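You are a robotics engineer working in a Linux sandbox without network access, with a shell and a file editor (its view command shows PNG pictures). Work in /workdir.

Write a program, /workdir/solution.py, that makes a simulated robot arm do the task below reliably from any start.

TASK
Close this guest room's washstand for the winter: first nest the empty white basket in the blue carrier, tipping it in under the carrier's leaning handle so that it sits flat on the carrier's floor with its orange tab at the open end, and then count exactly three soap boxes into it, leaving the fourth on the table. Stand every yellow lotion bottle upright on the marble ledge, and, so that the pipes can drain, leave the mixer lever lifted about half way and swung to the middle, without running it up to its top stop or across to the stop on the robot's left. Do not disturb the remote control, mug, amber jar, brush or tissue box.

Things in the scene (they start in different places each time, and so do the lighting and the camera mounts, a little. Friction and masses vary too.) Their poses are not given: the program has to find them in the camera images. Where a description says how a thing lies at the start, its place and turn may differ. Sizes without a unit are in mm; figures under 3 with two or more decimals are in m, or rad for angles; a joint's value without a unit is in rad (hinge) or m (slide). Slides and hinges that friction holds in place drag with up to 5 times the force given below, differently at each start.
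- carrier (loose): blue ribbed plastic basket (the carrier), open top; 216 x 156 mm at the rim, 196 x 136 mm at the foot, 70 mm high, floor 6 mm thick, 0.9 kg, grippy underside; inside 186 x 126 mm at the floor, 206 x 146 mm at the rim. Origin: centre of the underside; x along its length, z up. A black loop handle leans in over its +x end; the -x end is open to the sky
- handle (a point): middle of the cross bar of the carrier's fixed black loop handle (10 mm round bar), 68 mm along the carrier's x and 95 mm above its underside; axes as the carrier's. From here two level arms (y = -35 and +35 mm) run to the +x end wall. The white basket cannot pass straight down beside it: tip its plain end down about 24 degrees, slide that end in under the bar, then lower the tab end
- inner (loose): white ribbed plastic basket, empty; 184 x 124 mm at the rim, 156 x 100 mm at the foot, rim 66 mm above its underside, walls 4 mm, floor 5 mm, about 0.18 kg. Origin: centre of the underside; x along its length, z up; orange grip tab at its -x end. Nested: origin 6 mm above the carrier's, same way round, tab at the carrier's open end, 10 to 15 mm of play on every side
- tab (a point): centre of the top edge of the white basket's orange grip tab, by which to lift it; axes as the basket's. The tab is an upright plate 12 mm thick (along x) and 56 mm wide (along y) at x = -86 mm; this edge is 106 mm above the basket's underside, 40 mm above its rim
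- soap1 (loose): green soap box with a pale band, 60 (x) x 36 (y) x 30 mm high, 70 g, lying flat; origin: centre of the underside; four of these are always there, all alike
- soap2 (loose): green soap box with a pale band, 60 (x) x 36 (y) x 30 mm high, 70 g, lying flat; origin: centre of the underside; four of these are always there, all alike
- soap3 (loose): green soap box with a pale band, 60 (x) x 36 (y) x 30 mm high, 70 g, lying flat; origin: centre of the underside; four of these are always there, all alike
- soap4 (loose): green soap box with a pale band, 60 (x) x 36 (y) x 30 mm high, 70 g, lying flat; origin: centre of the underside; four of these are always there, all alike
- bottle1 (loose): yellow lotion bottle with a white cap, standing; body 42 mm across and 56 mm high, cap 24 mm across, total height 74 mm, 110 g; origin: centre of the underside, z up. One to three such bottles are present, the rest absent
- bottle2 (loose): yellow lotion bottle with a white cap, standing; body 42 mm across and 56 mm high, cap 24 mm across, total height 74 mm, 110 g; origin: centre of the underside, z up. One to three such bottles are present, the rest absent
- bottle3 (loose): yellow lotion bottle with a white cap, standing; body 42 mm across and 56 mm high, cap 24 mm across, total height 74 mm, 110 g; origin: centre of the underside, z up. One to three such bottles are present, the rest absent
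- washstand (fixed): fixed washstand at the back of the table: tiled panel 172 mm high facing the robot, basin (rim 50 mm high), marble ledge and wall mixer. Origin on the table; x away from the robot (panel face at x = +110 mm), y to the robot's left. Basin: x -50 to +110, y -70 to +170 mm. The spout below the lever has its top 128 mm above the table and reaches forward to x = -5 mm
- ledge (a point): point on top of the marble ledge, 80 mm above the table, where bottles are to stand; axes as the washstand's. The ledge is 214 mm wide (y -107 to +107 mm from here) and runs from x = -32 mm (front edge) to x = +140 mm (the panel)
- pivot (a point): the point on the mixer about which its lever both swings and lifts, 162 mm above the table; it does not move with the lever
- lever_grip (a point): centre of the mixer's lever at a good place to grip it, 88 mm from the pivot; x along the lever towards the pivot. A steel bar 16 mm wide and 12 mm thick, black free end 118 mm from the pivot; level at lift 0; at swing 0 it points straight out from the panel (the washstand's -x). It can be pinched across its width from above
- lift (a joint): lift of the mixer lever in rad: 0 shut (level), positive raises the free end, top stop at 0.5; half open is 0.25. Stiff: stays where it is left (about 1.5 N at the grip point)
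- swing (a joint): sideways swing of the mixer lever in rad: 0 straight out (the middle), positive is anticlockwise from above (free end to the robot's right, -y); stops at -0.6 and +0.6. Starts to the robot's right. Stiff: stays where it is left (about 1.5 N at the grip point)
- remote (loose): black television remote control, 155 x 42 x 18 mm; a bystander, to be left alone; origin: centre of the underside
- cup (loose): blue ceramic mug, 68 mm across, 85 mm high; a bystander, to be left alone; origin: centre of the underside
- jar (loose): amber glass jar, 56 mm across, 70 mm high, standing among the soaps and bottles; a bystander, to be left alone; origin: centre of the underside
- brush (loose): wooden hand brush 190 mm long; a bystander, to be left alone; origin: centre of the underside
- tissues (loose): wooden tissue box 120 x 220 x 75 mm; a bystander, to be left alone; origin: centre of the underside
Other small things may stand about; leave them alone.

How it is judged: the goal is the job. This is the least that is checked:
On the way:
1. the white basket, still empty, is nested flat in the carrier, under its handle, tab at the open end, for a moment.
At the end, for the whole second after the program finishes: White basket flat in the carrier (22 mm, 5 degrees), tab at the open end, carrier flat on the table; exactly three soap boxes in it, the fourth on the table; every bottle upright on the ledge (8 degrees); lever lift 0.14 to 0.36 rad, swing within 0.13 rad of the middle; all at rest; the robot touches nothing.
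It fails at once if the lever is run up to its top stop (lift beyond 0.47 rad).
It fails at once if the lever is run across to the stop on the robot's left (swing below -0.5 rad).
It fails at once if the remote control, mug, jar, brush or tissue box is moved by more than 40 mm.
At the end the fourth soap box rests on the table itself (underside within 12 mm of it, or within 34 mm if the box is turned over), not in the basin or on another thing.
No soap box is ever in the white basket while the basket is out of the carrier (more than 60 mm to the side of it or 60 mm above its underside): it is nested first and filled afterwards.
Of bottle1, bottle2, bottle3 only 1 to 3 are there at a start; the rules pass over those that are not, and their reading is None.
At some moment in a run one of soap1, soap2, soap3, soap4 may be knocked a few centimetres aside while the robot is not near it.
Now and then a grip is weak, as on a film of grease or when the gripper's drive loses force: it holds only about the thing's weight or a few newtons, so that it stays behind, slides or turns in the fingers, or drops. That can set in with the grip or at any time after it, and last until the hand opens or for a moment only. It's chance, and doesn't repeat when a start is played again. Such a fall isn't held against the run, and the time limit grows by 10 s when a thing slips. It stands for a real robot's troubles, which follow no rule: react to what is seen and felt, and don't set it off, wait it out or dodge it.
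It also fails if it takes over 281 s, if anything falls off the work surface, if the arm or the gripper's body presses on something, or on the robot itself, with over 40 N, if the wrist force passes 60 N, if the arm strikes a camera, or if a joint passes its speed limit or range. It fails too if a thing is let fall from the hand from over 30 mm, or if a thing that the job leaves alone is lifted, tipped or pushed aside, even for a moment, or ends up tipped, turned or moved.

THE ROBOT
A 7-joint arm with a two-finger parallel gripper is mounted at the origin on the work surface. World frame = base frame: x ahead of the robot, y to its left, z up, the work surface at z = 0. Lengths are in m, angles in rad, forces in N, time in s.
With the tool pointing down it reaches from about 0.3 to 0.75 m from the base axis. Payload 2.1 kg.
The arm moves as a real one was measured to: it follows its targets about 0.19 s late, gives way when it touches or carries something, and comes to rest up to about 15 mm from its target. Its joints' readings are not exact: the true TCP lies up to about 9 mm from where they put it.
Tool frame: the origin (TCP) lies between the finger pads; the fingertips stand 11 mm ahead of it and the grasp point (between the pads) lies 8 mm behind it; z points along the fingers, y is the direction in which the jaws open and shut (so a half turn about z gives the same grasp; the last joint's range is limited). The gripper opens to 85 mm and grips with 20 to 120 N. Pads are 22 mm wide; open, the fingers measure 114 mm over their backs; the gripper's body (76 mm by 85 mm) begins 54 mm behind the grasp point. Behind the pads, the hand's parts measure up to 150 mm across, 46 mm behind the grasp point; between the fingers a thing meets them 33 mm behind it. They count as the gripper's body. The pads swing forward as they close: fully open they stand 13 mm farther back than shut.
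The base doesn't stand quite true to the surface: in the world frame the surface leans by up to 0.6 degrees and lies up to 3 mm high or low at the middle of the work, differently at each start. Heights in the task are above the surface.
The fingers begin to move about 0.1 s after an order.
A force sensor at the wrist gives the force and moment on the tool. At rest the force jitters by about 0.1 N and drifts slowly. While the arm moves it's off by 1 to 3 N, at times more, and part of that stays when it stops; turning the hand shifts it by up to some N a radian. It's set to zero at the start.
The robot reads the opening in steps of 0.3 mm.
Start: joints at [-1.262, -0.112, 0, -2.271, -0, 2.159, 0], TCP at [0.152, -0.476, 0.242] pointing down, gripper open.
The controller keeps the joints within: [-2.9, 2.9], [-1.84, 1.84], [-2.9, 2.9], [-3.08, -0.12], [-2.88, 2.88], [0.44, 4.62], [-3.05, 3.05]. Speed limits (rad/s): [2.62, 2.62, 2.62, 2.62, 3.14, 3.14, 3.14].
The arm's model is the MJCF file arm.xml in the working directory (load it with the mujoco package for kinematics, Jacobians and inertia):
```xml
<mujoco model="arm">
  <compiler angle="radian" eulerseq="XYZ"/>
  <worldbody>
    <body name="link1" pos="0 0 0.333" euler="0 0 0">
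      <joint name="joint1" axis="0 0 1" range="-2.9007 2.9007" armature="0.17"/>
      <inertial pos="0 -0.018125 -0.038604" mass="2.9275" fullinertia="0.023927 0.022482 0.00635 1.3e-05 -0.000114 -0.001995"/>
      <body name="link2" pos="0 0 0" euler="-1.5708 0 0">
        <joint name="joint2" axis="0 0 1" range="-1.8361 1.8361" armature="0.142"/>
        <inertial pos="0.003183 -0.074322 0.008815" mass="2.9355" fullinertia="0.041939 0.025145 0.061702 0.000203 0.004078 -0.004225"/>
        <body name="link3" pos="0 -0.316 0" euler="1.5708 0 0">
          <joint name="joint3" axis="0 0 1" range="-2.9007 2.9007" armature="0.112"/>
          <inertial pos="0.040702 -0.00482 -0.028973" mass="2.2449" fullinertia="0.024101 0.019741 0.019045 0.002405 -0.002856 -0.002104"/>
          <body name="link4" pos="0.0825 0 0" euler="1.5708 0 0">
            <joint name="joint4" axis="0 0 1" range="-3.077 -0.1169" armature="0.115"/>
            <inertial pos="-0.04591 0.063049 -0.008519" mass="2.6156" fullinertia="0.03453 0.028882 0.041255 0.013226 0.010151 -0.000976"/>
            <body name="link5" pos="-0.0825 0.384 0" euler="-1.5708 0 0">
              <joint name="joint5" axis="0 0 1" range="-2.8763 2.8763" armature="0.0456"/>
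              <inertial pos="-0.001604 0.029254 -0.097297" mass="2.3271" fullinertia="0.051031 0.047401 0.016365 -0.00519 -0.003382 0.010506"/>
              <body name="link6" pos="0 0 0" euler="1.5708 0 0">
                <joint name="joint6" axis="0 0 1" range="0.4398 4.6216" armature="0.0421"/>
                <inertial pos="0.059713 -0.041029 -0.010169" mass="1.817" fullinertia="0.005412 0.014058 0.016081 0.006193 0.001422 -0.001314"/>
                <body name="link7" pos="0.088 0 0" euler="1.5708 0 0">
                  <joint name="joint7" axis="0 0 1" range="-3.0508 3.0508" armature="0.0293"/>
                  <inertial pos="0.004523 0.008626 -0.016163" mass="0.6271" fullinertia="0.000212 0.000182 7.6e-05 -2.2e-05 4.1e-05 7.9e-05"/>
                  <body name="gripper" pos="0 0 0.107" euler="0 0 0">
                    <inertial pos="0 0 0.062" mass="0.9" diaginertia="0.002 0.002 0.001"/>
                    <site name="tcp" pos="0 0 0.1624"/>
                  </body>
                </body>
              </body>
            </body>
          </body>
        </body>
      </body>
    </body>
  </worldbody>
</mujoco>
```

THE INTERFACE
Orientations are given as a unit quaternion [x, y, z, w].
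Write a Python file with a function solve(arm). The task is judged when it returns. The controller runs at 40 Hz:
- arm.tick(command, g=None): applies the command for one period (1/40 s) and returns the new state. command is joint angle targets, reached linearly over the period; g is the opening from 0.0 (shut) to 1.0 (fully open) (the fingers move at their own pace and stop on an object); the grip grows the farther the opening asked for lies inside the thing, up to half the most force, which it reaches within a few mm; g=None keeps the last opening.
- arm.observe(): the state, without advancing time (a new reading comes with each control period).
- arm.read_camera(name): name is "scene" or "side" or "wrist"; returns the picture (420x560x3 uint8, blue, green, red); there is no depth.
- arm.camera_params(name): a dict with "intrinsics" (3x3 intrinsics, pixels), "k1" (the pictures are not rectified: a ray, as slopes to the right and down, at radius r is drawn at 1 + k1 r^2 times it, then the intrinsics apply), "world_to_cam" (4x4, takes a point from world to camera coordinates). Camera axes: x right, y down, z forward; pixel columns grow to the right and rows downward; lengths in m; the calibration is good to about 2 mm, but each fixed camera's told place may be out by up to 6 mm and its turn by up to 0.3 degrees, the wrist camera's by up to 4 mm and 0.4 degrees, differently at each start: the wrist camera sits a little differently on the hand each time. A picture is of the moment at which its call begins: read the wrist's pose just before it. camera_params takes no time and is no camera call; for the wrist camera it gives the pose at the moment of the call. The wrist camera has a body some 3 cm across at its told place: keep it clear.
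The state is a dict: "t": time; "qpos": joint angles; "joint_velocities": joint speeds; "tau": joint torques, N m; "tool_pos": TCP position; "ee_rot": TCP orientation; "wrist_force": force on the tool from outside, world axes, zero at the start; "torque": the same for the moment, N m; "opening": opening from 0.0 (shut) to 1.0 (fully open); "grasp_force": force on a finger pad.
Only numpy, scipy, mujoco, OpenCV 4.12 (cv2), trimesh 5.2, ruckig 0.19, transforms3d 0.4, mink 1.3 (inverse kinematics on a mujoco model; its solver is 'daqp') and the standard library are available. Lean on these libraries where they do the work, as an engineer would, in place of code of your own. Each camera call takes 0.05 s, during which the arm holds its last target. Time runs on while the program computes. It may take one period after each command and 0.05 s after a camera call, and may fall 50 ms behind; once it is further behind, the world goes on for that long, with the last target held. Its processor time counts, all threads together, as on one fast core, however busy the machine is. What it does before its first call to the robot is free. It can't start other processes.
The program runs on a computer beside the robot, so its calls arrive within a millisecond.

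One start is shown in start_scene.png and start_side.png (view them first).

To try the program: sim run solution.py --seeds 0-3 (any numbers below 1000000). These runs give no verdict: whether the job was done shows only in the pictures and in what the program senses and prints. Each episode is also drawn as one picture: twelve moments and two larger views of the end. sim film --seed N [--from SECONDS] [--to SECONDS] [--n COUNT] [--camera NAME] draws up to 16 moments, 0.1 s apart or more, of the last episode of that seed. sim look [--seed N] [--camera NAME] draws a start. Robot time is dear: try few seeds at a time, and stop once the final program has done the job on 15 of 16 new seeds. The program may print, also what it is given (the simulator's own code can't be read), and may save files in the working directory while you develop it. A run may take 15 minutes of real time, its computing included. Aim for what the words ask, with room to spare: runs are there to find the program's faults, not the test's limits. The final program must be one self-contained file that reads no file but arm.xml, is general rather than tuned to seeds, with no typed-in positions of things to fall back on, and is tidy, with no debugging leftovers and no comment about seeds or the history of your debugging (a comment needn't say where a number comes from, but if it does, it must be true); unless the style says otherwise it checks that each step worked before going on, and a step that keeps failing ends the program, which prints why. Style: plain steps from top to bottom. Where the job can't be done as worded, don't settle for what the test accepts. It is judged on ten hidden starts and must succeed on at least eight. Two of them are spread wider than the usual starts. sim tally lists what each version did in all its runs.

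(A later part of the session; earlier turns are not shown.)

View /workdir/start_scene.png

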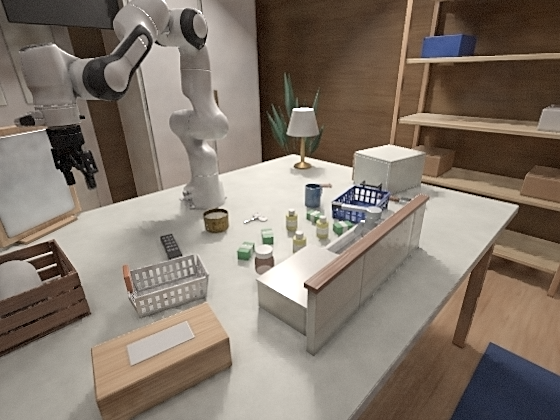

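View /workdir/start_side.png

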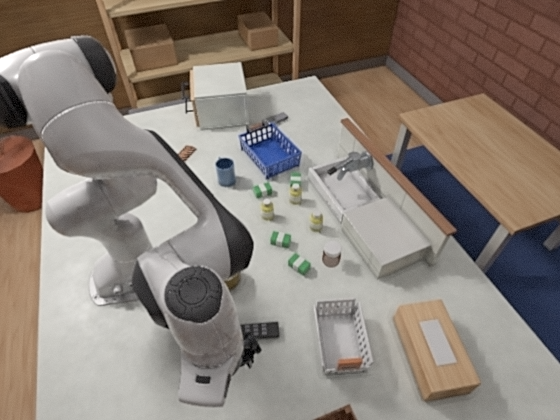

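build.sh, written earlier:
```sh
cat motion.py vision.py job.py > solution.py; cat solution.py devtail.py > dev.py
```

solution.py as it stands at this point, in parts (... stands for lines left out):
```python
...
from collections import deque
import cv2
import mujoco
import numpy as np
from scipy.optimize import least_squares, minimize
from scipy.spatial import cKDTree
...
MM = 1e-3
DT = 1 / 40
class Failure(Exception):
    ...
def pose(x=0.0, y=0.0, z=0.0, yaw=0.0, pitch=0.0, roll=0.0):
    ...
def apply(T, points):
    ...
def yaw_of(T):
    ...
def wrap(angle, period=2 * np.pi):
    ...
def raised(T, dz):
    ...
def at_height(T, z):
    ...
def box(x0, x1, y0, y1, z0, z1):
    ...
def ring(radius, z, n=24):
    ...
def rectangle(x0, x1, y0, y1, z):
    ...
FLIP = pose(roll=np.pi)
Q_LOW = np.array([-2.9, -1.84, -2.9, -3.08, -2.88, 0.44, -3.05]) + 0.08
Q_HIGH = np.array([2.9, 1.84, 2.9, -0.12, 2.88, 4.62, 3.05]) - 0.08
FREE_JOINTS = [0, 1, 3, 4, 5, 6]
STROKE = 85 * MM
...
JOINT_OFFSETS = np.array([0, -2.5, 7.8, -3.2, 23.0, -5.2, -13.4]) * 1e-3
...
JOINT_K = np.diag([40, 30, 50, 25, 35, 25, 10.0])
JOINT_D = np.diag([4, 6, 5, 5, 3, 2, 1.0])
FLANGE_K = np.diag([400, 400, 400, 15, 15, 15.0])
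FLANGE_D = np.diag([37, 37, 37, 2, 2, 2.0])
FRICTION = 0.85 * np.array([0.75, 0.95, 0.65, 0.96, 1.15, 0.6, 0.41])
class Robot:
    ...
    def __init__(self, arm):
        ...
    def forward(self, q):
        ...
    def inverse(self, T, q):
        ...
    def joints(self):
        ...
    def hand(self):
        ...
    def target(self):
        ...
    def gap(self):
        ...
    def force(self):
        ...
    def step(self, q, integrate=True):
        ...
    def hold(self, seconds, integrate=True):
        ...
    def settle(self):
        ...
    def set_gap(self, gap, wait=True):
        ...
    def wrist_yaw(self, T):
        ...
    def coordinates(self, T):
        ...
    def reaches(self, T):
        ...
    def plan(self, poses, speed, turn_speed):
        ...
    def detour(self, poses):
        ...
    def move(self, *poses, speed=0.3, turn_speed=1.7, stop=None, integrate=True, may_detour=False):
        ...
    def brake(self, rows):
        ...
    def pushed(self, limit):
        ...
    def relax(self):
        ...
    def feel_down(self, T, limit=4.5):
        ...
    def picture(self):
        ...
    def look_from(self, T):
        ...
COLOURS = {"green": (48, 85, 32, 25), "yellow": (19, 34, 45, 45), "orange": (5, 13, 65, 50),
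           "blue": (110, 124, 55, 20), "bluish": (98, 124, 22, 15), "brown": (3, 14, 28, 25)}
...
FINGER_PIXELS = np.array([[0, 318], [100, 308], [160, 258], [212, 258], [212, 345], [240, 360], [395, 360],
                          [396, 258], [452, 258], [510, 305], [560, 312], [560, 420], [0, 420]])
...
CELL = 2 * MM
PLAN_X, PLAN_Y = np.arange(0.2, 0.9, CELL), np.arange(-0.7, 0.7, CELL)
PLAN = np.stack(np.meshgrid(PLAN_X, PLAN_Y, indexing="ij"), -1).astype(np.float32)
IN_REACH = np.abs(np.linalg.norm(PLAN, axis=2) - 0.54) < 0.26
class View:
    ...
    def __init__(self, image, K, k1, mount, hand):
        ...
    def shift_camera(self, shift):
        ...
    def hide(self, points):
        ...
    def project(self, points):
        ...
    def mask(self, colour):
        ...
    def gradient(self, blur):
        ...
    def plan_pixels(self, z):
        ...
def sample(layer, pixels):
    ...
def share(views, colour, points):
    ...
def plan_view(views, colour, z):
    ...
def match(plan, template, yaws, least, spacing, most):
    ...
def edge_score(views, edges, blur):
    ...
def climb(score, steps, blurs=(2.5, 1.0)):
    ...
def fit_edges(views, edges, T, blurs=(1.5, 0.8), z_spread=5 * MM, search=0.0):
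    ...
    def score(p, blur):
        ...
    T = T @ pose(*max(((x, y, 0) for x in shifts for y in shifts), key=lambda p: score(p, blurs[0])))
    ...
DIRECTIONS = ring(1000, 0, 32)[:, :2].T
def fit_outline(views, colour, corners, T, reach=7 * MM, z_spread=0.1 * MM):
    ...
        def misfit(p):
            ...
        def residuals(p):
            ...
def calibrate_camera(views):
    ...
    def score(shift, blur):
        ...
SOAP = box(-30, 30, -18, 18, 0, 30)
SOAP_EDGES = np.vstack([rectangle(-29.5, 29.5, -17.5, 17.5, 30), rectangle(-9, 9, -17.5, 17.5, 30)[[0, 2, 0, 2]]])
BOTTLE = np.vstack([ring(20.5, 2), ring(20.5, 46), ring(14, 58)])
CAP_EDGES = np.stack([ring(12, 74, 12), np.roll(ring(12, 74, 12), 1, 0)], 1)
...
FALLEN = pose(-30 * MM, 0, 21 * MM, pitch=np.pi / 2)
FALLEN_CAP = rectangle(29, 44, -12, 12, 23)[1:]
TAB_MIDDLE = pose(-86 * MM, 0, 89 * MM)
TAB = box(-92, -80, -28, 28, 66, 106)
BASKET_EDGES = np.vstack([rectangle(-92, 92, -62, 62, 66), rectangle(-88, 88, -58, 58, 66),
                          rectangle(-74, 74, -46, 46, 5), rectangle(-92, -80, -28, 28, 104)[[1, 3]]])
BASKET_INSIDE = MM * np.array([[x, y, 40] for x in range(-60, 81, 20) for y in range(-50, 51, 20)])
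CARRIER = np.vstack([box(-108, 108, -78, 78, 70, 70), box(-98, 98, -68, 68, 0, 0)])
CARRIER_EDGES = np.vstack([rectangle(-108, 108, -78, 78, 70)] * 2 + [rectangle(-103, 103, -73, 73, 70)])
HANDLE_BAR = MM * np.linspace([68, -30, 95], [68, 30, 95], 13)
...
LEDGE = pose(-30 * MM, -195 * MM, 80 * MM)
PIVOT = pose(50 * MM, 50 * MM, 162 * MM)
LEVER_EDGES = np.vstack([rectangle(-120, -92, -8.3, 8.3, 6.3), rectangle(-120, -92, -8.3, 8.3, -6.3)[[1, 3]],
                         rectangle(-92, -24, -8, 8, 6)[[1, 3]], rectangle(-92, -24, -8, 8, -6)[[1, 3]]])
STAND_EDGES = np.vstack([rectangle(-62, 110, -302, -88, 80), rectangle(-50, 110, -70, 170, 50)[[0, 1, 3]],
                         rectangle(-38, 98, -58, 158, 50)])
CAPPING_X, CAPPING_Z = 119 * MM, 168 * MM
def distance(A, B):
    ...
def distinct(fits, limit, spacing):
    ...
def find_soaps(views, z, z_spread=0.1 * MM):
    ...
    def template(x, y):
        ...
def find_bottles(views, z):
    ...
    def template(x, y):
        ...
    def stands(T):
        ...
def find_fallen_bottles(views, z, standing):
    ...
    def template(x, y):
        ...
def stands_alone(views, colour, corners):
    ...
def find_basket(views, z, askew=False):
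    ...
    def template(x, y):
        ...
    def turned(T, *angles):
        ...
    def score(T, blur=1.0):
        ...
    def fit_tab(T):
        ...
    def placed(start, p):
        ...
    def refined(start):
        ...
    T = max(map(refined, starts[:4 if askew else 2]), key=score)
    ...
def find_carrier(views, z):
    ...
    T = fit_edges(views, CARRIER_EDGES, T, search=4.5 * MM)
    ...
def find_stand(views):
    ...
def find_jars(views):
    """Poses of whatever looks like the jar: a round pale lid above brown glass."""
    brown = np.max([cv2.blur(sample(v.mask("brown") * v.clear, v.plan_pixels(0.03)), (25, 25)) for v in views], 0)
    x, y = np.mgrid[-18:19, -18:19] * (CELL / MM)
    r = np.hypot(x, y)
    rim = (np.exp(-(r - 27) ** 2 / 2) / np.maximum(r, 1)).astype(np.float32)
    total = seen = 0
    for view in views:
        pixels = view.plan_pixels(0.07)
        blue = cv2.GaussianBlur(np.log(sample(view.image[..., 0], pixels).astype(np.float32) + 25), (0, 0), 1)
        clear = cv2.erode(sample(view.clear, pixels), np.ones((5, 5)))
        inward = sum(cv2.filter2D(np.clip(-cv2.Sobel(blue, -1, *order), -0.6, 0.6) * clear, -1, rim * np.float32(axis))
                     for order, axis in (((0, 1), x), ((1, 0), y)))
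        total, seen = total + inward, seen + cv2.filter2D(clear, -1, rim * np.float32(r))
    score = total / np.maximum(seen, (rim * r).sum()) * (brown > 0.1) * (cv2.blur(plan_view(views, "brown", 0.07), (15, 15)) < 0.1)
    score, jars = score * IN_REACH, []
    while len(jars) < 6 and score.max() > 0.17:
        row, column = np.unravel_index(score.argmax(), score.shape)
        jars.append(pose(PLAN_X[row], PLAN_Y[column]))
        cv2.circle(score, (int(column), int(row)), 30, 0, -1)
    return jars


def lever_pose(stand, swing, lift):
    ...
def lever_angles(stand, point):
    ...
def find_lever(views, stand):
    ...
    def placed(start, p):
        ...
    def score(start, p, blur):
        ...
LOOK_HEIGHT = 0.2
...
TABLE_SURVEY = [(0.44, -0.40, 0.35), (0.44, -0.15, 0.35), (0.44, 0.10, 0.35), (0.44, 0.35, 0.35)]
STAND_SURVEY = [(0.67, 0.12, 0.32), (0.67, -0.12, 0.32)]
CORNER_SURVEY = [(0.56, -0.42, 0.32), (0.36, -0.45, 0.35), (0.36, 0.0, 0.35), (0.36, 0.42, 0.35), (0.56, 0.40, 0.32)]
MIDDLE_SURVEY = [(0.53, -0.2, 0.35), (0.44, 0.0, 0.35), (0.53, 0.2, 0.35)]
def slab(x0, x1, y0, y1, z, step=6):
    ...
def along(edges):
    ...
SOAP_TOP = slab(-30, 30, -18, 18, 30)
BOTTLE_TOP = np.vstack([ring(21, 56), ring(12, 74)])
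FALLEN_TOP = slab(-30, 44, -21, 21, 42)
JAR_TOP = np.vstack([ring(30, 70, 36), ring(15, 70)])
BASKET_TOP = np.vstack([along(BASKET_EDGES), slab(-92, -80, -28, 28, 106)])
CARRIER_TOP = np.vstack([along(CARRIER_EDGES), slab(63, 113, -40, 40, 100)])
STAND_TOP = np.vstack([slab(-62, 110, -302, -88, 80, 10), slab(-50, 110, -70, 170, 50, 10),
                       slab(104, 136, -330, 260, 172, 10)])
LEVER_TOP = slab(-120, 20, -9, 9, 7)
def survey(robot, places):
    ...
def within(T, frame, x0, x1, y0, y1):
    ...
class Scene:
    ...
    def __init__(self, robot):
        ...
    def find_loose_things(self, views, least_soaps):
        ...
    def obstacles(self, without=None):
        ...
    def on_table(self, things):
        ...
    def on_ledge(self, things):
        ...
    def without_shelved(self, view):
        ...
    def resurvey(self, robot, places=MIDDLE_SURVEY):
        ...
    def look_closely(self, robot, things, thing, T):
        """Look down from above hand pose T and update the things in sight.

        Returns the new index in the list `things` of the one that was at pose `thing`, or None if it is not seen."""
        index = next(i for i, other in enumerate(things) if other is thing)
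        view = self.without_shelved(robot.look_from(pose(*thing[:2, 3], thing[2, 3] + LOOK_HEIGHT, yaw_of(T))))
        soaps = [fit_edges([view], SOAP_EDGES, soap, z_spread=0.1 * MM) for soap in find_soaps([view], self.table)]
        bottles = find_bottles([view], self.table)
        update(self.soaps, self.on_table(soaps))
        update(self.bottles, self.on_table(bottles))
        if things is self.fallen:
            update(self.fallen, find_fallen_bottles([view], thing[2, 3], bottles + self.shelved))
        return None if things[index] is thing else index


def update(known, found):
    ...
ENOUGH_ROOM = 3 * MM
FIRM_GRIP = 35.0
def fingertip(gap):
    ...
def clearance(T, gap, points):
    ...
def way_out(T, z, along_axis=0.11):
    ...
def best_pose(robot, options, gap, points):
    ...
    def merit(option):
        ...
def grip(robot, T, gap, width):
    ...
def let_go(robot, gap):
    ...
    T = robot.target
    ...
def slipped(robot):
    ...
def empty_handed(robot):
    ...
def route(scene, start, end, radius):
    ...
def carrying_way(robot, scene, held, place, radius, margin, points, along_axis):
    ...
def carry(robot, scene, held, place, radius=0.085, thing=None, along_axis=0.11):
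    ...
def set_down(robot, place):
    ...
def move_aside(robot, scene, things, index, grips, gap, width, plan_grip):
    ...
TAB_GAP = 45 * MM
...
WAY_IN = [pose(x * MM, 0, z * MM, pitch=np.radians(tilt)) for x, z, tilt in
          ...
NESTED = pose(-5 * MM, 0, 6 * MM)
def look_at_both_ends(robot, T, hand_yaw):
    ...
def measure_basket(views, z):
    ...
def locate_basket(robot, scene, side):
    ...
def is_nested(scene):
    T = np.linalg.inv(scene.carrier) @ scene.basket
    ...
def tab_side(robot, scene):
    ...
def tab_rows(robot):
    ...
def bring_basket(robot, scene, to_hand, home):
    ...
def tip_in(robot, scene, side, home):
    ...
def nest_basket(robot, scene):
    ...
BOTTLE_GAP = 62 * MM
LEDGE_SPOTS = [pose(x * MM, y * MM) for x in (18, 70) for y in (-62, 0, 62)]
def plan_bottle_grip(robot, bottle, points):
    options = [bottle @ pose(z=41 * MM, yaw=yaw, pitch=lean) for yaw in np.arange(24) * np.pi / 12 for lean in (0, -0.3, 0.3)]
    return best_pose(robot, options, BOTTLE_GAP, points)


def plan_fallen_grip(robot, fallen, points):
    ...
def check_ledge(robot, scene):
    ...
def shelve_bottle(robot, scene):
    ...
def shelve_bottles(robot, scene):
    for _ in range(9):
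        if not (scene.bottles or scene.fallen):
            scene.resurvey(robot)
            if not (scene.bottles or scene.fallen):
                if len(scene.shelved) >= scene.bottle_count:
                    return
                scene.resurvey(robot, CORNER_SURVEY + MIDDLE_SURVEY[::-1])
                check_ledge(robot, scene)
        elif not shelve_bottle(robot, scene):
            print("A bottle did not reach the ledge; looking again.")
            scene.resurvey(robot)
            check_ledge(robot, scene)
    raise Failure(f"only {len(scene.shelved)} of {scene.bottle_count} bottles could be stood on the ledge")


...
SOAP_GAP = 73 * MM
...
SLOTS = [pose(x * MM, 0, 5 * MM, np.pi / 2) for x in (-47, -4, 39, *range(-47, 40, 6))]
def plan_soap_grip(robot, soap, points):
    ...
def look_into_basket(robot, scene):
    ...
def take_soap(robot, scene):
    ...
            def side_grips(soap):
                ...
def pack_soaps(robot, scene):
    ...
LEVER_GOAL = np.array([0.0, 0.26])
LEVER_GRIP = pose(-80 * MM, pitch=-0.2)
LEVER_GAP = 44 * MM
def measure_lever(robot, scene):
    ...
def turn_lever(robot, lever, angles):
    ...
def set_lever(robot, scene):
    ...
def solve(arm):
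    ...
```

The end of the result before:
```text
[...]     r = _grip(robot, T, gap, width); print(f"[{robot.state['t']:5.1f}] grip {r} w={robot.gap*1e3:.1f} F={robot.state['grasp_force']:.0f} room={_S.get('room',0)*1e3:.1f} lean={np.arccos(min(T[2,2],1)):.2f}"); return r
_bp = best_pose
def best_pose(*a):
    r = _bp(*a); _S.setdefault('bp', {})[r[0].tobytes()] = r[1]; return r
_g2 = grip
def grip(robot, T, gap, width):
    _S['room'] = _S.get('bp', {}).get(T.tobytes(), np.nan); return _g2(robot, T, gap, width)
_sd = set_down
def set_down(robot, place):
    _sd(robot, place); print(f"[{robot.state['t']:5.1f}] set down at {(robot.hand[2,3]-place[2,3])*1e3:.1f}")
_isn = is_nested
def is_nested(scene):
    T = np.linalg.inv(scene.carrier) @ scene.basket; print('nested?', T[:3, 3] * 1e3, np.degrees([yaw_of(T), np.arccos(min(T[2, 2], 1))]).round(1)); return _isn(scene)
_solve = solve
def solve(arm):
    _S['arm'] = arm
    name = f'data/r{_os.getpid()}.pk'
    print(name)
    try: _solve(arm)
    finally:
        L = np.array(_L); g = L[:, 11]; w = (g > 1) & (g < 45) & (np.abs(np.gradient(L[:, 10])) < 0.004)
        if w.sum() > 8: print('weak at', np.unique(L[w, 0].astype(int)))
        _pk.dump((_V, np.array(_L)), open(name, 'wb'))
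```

```bash
cd /workdir && python - <<'E'
import re
v=open('vision.py').read()
v=v.replace('''    score = total / np.maximum(seen, (rim * r).sum()) * (brown > 0.1) * (cv2.blur(plan_view(views, "brown", 0.07), (15, 15)) < 0.1)
    score, jars = score * IN_REACH, []
''','''    pale_lid = cv2.blur(plan_view(views, "brown", 0.07), (15, 15)) < 0.1
    score = total / np.maximum(seen, (rim * r).sum()) * (brown > 0.1) * pale_lid * IN_REACH
    jars = []
''')
open('vision.py','w').write(v)
j=open('job.py').read()
j=j.replace('''    options = [bottle @ pose(z=41 * MM, yaw=yaw, pitch=lean) for yaw in np.arange(24) * np.pi / 12 for lean in (0, -0.3, 0.3)]
''','''    options = [bottle @ pose(z=41 * MM, yaw=yaw, pitch=lean)
               for yaw in np.arange(24) * np.pi / 12 for lean in (0, -0.3, 0.3)]
''')
j=j.replace('"""Look down from above hand pose T and update the things in sight.','"""Look down on a thing, with the hand turned as at pose T, and update the things in sight.')
j=j.replace('''            scene.resurvey(robot)
            count = min(count, 4 - len(scene.soaps))
''','''            scene.resurvey(robot)
            if not scene.soaps:
                scene.resurvey(robot, CORNER_SURVEY)
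            count = min(count, 4 - len(scene.soaps))
''')
open('job.py','w').write(j)
E
sh build.sh; python - <<'E'
import ast,re
s=open('/workdir/solution.py').read()
t=ast.parse(s)
names=[n.name for n in ast.walk(t) if isinstance(n,(ast.FunctionDef,ast.ClassDef))]+[x.id for n in t.body if isinstance(n,ast.Assign) for tt in n.targets for x in ast.walk(tt) if isinstance(x,ast.Name)]
print([n for n in names if len(re.findall(r'\b'+n+r'\b',s))<2])
print(max(map(len,s.splitlines())))
E
sim run solution.py --seeds 11-14
```

```text
[]
125
seed 11: ran (188.8 s, 4.72 s of it while the program computed)
  peaks (forces smoothed over 0.04 s; joint_speed as a share of its limit): {'wrist_N': 10.8, 'joint_speed': 0.64}
  printed:
    The grip feels weak; gripping again.
    Done: basket nested, 3 soap boxes in it, 3 bottle(s) on the ledge, lever at swing -0.01 and lift 0.26 rad.
seed 12: ran (179.79 s, 3.74 s of it while the program computed)
  peaks (forces smoothed over 0.04 s; joint_speed as a share of its limit): {'wrist_N': 12.44, 'joint_speed': 0.65}
  printed:
    Done: basket nested, 3 soap boxes in it, 3 bottle(s) on the ledge, lever at swing 0.01 and lift 0.25 rad.
seed 13: ran (181.81 s, 4.13 s of it while the program computed)
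  peaks (forces smoothed over 0.04 s; joint_speed as a share of its limit): {'wrist_N': 12.8, 'joint_speed': 0.63}
  printed:
    The grip feels weak; gripping again.
    Done: basket nested, 3 soap boxes in it, 3 bottle(s) on the ledge, lever at swing 0.00 and lift 0.27 rad.
seed 14: ran (190.62 s, 4.82 s of it while the program computed)
  peaks (forces smoothed over 0.04 s; joint_speed as a share of its limit): {'wrist_N': 14.1, 'joint_speed': 0.57}
  printed:
    The grip feels weak; gripping again.
    The grip feels weak; gripping again.
    Done: basket nested, 3 soap boxes in it, 3 bottle(s) on the ledge, lever at swing 0.01 and lift 0.25 rad.
seed 11 drawn, picture: /workdir/pics/film_43_11.png
seed 12 drawn, picture: /workdir/pics/film_43_12.png
seed 13 drawn, picture: /workdir/pics/film_43_13.png
seed 14 drawn, picture: /workdir/pics/film_43_14.png
4 run
```

View /workdir/pics/film_43_11.png

View /workdir/pics/film_43_12.png

View /workdir/pics/film_43_13.png

View /workdir/pics/film_43_14.png

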